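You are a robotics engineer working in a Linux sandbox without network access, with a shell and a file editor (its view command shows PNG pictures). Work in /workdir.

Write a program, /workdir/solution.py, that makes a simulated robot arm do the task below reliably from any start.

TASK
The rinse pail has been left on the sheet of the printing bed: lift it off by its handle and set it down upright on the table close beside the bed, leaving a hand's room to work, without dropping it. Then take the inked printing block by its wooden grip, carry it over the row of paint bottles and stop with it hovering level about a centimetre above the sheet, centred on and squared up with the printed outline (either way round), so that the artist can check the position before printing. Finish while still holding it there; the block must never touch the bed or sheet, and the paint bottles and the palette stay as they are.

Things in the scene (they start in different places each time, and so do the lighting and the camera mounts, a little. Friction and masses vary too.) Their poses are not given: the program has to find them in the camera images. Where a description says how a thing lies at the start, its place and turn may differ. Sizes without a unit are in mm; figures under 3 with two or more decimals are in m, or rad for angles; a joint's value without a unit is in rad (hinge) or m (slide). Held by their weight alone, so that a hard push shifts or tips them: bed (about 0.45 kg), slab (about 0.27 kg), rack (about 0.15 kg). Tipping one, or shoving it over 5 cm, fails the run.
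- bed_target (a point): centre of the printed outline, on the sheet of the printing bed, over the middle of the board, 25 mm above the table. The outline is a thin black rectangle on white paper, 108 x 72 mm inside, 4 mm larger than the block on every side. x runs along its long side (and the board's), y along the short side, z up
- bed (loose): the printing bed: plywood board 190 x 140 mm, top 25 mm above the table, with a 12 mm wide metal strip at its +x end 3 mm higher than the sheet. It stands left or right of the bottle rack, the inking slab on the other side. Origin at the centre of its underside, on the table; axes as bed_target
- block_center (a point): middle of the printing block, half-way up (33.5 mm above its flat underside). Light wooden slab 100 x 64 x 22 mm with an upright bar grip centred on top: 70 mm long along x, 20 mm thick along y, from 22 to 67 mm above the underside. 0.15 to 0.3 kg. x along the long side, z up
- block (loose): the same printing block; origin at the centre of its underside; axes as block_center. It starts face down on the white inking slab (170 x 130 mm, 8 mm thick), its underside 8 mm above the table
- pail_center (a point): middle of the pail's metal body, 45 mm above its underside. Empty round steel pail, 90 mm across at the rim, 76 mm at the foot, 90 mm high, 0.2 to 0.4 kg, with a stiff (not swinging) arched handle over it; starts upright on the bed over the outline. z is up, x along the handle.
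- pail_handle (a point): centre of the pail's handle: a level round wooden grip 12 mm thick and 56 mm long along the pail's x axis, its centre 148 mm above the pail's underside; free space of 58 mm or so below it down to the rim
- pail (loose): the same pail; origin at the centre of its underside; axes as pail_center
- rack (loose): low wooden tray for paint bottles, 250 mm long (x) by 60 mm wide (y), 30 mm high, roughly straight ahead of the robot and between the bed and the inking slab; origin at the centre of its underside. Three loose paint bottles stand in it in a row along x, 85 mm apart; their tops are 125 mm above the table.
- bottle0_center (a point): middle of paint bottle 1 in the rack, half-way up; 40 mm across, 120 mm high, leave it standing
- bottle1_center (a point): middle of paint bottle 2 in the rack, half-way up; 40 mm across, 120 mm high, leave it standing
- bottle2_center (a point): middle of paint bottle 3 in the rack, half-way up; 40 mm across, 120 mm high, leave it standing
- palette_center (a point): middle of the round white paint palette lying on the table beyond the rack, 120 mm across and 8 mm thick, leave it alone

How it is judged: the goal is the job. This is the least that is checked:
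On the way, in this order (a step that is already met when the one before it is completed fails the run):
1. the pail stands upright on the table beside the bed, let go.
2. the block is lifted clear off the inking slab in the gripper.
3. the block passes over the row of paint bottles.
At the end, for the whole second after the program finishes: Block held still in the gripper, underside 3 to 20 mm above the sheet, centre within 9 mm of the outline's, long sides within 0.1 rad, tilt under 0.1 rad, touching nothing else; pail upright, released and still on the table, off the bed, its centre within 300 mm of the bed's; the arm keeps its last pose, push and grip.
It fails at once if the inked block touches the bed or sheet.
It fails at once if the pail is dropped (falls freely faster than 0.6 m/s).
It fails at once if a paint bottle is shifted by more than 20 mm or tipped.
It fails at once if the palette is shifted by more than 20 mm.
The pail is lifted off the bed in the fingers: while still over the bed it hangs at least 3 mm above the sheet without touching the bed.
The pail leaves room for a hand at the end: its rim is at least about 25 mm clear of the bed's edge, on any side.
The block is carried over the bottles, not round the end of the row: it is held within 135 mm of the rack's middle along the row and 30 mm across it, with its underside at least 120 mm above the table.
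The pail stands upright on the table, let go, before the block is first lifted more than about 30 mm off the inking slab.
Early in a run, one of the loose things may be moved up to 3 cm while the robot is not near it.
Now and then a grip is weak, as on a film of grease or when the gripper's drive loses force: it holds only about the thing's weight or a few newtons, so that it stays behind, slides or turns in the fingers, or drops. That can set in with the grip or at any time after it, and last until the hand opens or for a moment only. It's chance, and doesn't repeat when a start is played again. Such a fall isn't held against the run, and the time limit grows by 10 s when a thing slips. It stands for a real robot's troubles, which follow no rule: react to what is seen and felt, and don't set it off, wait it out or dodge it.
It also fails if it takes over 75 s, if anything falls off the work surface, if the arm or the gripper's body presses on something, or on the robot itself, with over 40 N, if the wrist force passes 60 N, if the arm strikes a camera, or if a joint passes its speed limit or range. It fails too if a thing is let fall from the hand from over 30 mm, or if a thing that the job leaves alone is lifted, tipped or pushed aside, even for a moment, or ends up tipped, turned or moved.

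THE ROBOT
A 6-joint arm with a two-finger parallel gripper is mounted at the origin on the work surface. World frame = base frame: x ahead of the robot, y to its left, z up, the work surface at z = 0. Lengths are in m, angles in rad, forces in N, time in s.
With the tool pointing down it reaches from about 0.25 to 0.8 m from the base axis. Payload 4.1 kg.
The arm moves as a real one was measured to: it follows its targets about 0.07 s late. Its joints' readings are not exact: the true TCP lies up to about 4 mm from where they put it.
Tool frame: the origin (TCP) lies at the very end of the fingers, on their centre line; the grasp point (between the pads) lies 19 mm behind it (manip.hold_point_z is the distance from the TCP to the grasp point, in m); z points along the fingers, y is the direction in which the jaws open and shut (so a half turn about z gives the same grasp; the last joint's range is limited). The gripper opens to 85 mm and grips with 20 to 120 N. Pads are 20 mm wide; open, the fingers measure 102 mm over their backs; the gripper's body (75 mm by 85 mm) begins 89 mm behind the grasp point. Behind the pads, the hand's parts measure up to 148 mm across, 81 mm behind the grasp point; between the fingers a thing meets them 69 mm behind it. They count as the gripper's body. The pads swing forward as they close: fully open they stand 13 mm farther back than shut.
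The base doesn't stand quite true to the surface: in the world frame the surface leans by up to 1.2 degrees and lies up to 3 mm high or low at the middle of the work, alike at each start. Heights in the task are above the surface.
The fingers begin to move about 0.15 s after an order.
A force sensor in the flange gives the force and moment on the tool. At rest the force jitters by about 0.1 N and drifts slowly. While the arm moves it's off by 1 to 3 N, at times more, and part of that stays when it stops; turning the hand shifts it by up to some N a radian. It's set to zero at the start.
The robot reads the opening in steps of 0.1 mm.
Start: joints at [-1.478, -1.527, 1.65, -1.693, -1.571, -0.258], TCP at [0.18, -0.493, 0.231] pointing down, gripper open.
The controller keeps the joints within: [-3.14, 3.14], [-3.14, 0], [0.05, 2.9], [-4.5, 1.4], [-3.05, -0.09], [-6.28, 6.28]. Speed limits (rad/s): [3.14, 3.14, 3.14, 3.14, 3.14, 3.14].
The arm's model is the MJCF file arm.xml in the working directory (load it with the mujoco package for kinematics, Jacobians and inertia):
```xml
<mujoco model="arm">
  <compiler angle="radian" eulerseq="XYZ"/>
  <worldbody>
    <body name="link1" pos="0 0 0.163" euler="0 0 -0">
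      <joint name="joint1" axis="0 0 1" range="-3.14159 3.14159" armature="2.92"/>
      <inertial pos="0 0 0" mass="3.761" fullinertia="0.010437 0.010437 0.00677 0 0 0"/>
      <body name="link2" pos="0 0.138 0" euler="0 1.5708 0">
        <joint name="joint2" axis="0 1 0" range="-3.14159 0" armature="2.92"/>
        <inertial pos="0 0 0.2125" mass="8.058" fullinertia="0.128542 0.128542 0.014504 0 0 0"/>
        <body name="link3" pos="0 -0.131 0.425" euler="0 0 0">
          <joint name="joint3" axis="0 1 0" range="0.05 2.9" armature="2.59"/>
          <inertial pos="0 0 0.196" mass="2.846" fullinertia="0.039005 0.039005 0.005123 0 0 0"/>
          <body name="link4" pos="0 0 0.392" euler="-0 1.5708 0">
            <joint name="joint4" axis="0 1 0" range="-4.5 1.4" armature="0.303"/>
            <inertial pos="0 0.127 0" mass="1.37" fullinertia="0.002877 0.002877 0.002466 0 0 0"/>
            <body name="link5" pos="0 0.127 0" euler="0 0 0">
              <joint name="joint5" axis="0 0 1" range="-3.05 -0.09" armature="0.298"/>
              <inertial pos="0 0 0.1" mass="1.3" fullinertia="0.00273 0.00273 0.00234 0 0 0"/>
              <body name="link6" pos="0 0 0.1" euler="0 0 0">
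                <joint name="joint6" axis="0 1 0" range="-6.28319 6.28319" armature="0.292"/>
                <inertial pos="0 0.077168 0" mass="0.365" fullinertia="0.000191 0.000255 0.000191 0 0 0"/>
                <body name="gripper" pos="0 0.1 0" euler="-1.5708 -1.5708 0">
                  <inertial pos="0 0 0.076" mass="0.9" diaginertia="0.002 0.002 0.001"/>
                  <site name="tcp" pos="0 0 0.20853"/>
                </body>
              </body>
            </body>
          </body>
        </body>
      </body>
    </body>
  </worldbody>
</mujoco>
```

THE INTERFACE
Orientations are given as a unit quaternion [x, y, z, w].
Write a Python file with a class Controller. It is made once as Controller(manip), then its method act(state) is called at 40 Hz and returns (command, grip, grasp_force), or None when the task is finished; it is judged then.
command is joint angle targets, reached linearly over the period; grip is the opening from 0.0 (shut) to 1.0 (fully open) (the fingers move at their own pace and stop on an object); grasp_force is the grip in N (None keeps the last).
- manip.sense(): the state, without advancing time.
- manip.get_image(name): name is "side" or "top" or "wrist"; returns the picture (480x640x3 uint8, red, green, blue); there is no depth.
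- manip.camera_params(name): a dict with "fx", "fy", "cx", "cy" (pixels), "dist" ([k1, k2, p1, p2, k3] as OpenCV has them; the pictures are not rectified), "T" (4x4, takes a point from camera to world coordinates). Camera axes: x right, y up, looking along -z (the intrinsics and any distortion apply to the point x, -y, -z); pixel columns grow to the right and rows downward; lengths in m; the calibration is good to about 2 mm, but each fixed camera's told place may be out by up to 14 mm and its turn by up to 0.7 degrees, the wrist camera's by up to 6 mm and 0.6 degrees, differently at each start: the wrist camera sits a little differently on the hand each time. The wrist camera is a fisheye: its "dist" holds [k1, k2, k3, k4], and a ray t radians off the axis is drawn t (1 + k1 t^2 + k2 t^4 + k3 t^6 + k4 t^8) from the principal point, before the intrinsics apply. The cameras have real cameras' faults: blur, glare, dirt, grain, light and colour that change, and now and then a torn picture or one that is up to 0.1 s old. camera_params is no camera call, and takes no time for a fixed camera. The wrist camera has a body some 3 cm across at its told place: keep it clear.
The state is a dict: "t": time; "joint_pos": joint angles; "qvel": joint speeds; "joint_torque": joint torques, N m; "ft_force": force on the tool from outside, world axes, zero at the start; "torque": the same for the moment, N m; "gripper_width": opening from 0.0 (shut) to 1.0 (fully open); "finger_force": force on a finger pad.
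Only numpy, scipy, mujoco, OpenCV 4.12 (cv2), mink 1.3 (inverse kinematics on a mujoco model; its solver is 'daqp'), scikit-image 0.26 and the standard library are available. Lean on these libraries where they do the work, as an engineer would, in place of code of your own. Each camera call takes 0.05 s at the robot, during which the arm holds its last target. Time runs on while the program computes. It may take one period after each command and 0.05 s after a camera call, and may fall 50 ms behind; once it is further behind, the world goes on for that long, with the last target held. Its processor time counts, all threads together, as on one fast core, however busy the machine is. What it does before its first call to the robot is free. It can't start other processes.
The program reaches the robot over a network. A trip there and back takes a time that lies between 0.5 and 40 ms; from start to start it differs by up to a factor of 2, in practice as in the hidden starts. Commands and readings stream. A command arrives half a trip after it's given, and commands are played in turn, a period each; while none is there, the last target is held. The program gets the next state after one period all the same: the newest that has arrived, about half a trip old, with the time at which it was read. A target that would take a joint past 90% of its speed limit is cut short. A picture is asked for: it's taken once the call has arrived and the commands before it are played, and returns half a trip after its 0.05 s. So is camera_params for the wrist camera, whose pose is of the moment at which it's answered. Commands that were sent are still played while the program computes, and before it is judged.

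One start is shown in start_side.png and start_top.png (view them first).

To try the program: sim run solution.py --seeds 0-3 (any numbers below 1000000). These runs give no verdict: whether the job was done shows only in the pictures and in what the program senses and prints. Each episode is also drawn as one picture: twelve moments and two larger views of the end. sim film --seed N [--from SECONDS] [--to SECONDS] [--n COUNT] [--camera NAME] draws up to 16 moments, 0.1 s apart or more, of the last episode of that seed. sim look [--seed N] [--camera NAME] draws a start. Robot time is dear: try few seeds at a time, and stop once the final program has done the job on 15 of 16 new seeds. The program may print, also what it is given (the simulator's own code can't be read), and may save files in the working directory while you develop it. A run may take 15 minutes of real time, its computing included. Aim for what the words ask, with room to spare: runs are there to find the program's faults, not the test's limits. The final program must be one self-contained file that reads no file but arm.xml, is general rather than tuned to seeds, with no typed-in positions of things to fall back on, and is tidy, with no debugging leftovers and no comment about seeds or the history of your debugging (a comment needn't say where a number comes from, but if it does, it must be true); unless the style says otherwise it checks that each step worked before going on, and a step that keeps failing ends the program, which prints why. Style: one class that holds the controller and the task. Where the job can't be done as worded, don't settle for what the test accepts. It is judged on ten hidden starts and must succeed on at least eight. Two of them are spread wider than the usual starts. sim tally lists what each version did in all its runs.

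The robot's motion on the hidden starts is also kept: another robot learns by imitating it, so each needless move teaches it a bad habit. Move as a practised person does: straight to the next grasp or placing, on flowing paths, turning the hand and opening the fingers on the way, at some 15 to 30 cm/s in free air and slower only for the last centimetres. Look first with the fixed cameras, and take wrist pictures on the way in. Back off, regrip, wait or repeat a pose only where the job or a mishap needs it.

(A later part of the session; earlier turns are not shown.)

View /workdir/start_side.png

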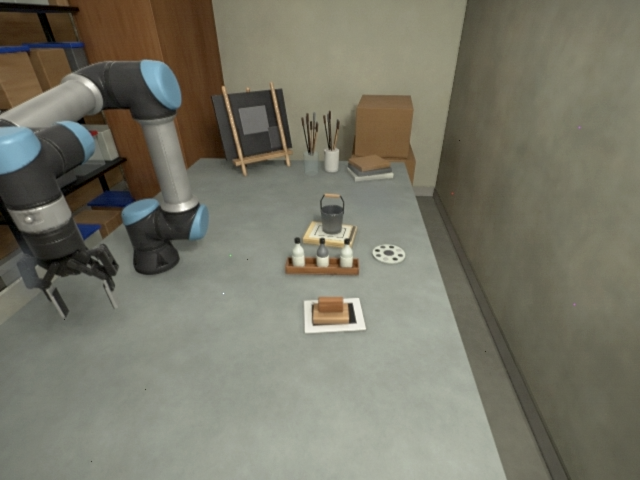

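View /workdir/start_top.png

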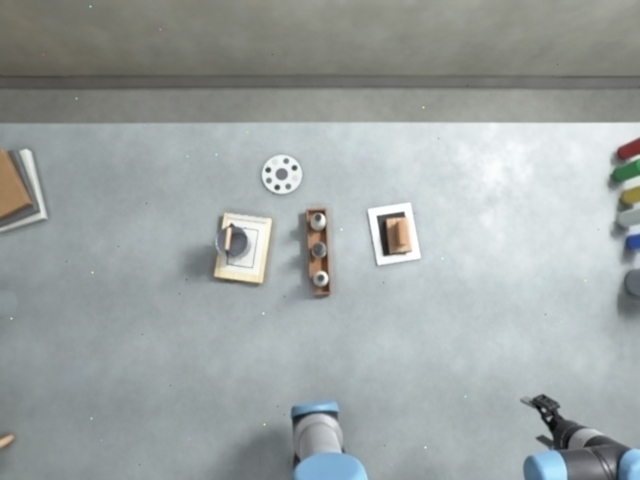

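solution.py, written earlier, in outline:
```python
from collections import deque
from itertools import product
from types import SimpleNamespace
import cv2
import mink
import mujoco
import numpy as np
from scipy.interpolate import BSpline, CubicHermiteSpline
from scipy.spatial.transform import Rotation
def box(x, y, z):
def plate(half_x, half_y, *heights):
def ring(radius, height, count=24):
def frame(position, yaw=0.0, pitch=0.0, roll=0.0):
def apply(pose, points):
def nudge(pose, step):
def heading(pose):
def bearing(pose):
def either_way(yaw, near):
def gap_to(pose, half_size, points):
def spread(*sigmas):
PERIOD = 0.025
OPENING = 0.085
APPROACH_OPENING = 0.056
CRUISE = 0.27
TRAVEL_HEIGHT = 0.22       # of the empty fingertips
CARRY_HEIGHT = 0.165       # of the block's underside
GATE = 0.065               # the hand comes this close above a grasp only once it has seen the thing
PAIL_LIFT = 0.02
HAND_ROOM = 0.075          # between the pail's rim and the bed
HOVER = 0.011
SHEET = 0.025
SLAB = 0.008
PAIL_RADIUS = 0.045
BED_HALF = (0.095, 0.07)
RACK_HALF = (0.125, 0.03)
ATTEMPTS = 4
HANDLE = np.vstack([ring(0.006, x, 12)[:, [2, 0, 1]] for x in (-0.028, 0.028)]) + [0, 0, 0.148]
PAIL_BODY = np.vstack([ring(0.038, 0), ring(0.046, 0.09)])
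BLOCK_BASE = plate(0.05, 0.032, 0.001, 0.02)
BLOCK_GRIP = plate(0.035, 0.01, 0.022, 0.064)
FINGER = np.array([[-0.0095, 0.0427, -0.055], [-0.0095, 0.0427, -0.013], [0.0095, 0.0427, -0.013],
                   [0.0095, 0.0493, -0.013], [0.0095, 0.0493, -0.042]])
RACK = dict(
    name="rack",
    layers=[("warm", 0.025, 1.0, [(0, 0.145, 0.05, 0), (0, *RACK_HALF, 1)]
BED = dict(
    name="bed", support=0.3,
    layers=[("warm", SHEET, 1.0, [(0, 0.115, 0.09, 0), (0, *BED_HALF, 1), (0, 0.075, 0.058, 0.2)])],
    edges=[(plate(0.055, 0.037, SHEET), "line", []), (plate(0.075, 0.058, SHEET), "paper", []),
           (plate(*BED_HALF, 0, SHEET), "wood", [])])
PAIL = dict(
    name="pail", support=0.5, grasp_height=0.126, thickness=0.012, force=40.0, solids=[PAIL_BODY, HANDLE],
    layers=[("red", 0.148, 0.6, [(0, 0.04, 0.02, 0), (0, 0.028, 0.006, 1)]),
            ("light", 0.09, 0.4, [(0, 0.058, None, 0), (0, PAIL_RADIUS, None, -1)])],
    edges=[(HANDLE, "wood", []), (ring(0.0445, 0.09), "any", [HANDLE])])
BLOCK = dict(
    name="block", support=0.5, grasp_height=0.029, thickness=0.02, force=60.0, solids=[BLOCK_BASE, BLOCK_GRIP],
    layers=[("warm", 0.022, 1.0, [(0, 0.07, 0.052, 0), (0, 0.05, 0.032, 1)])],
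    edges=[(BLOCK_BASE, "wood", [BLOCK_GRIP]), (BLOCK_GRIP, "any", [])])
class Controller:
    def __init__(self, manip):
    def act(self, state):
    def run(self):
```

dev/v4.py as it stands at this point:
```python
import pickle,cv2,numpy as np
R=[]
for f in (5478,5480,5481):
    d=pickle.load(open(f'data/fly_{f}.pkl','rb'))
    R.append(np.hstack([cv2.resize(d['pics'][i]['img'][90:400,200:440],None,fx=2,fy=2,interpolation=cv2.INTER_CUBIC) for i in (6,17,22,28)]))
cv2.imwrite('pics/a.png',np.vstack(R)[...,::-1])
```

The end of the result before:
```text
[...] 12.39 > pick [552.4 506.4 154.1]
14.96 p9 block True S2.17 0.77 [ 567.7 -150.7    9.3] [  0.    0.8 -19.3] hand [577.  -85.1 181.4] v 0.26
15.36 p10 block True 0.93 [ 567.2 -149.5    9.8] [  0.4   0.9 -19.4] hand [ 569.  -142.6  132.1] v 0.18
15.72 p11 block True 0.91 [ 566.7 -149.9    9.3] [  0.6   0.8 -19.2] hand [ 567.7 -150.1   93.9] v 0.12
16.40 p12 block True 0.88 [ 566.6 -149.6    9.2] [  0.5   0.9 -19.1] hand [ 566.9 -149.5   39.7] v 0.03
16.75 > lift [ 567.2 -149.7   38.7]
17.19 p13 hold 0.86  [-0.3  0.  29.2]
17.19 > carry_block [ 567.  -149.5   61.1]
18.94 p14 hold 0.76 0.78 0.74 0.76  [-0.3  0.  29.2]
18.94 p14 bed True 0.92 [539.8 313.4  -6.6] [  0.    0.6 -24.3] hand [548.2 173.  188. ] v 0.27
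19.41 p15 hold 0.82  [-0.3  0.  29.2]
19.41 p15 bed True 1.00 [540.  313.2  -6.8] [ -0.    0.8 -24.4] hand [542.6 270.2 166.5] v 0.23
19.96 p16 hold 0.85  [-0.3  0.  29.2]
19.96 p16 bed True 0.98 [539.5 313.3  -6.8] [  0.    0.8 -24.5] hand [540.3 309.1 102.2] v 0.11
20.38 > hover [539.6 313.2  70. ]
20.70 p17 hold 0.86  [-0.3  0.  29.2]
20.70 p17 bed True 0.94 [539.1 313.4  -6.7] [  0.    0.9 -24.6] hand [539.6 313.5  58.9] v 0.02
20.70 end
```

```bash
cd /workdir; cat > dev/h.py <<'E'
import sys;sys.path.insert(0,'.')
from solution import *
import pickle,glob,time
np.set_printoptions(precision=1,suppress=True,linewidth=170)
def tile(A,n):
    A=A+[A[0]*0]*(-len(A)%n);return np.vstack([np.hstack(A[i:i+n]) for i in range(0,len(A),n)])[...,::-1]
def load(k):
    d=pickle.load(open(glob.glob(f'data/run_{k}*.pkl')[0],'rb'));c=Controller(None);c.lens=d['wp'];c.mount=d['mount'];return d,c
def overlay(c,v,edges,T,solids,I,z=2,col=(0,255,0)):
    P,px,n,k=c.contour(v,edges,T,c.covers(v,solids))
    for p in px: cv2.circle(I,tuple(np.int32((p+.5)*z)),1,col,-1)
if __name__=='__main__':
  A=[]
  for a in sys.argv[1:]:
    k,ii=a.split(':');d,c=load(k)
    for i in map(int,ii.split(',')):
        p=d['pics'][i];c.state=p['after'];v=SimpleNamespace(image=p['img'].astype(np.float32),lens=c.lens,pose=c.mount)
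        I=cv2.resize(p['img'],None,fx=2,fy=2,interpolation=cv2.INTER_CUBIC);I=(255*(I/255.)**.75).astype(np.uint8)
        th=c.block if c.width()>.014 else c.pail
        if p['in_view'] is not None: overlay(c,v,th.edges,p['in_view'],c.hand_solids(),I)
        I=I[280:880,440:840].copy();cv2.putText(I,f'{k}:{i}',(5,20),0,.6,(255,0,0),2);A.append(I)
  cv2.imwrite('pics/a.png',tile(A,5))
E
python dev/h.py 15091:10,13,14,20,25 15092:10,11,13,14,26 15095:4,7,13,14 15093:4
```

View /workdir/pics/a.png

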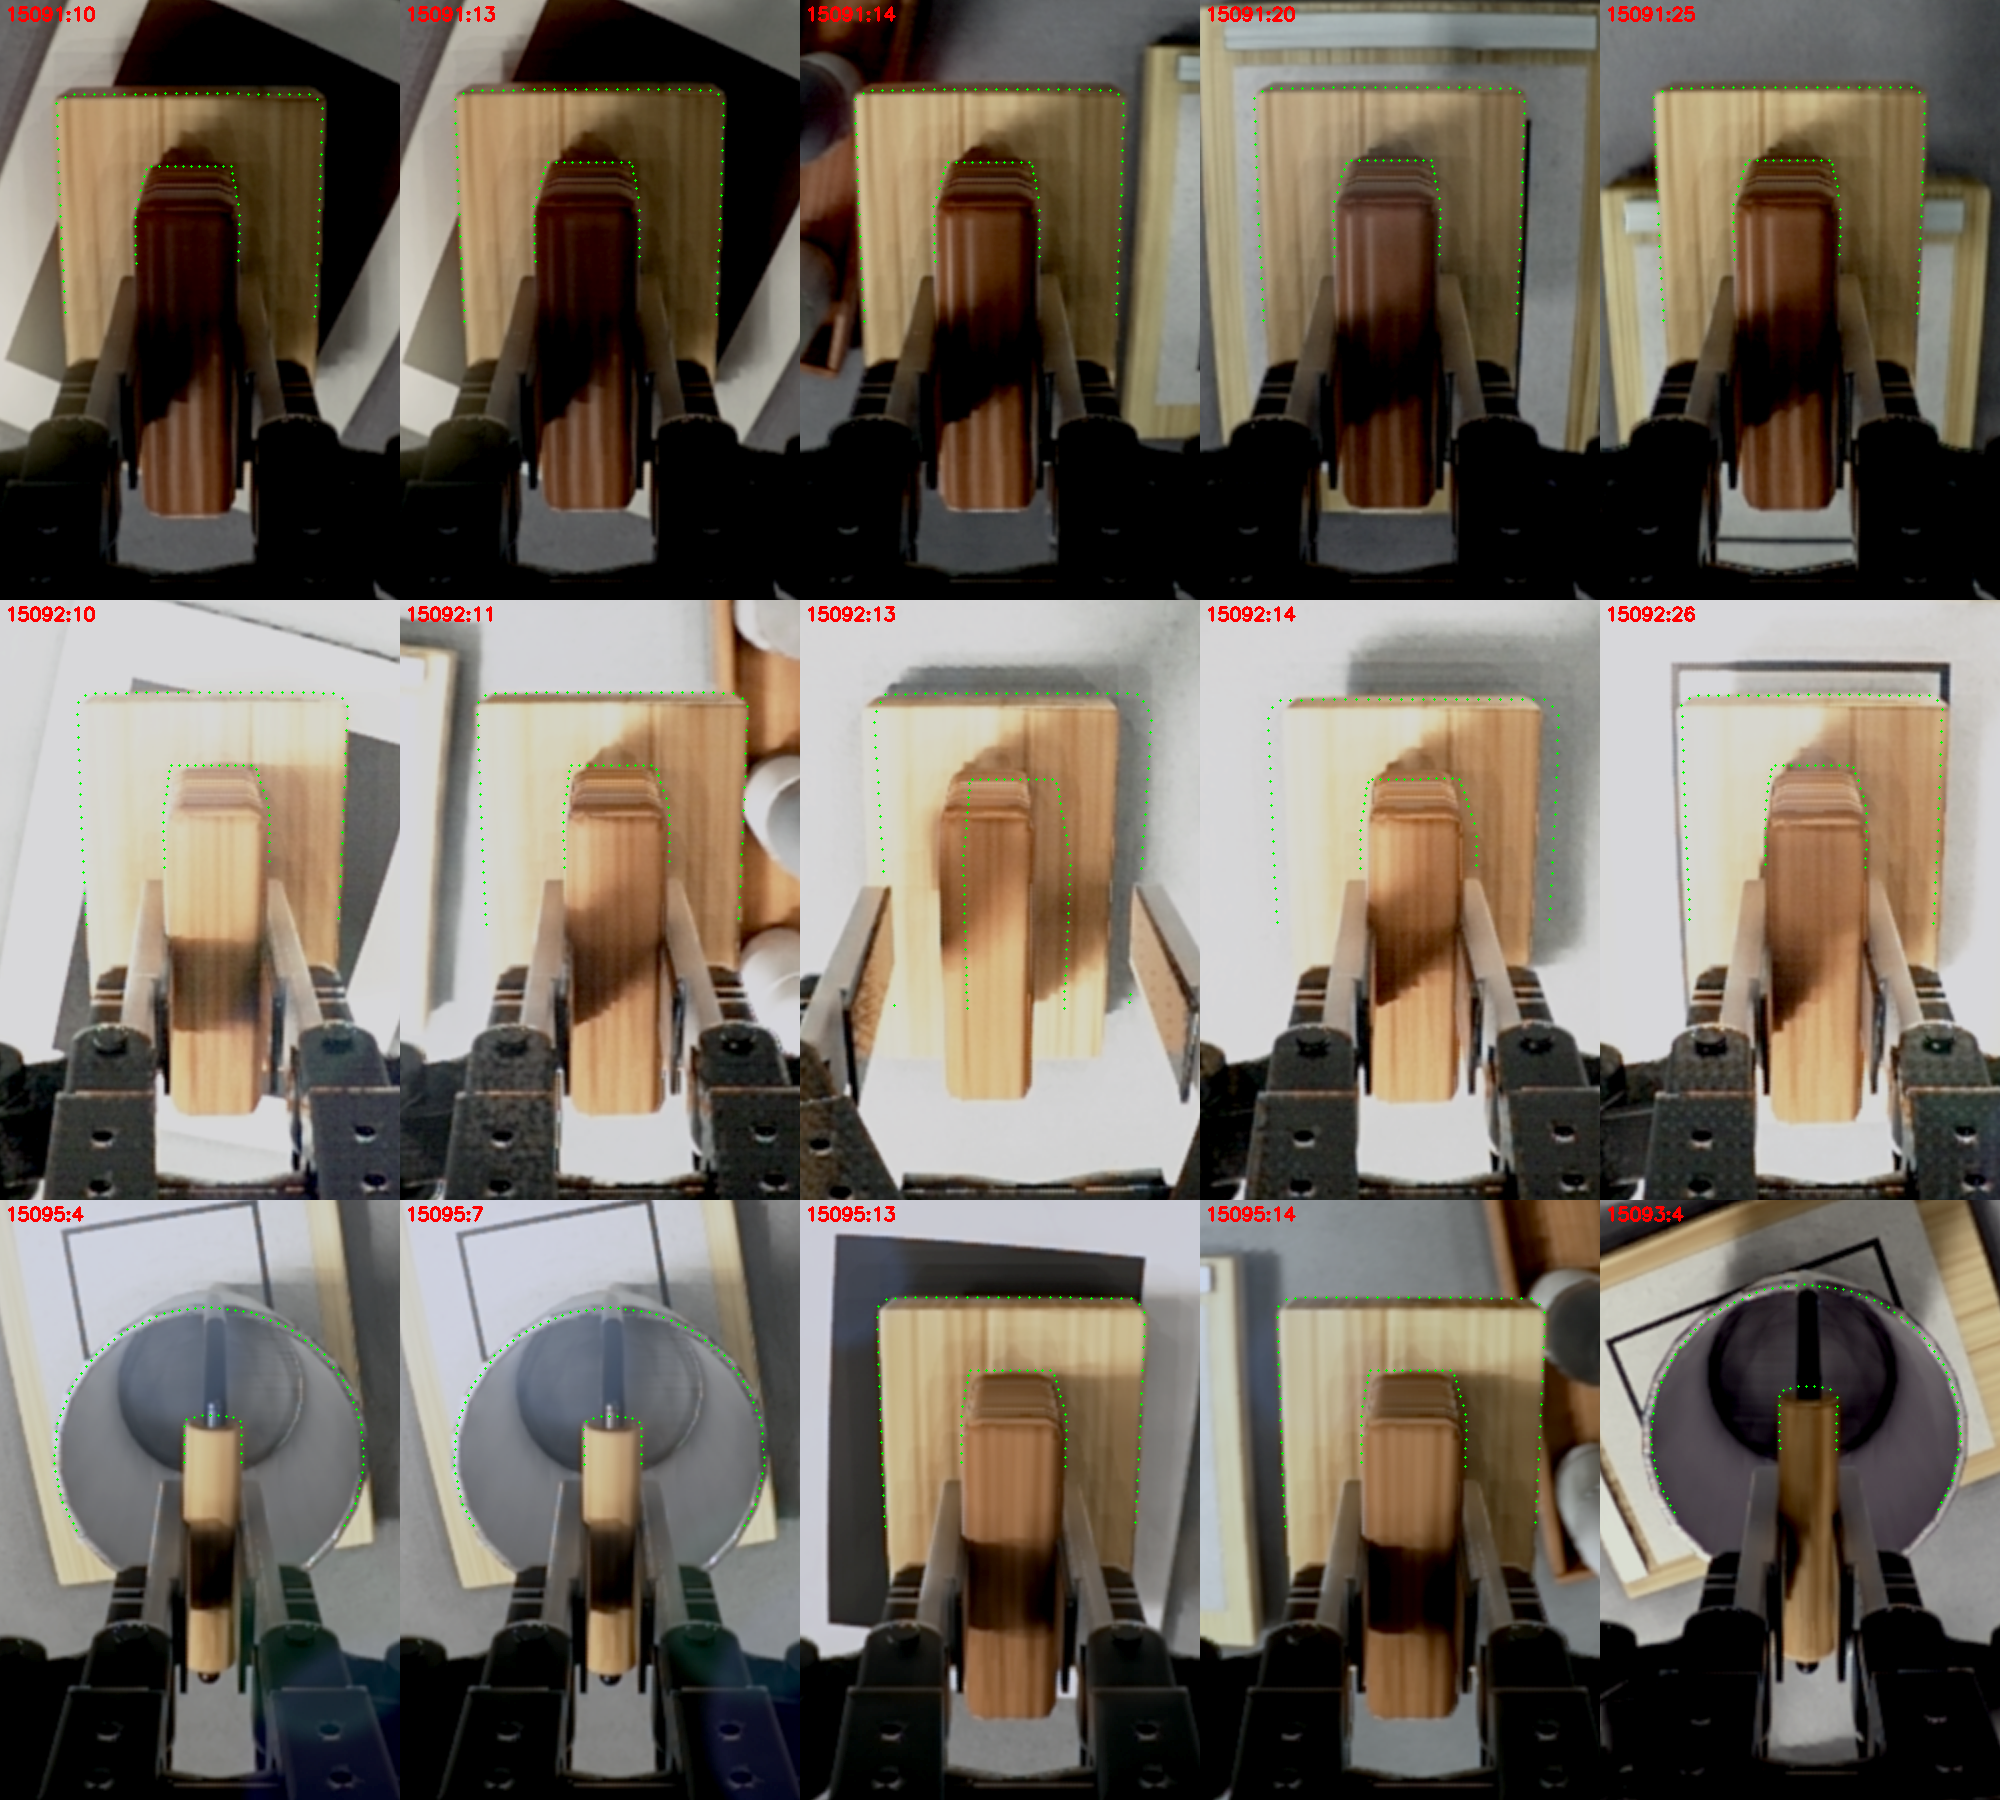

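```bash
cd /workdir; cat > dev/s.py <<'E'
import sys;sys.path.insert(0,'dev')
from h import *
A=[]
for a in sys.argv[1:]:
    k,ii=a.split(':');d,c=load(k)
    for i in map(int,ii.split(',')):
        p=d['pics'][i];c.state=p['after'];v=SimpleNamespace(image=p['img'].astype(np.float32),lens=c.lens,pose=p['T']@c.mount)
        I=p['img'].copy();po=d['pics'][min(i+1,len(d['pics'])-1)]['poses']
        I=cv2.resize(I,None,fx=1.5,fy=1.5,interpolation=cv2.INTER_CUBIC)
        for th in (c.bed,c.pail,c.block): overlay(c,v,th.edges,po[th.name],[apply(p['T'],s) for s in c.hand_solids()],I,1.5,(255,0,255))
        I=I[0:660,160:800].copy();cv2.putText(I,f'{k}:{i}',(5,20),0,.6,(255,0,0),2);A.append(I)
cv2.imwrite('pics/a.png',tile(A,3))
E
python dev/s.py 15092:0,1,3,8,11,12,17,24,26
```

View /workdir/pics/a.png

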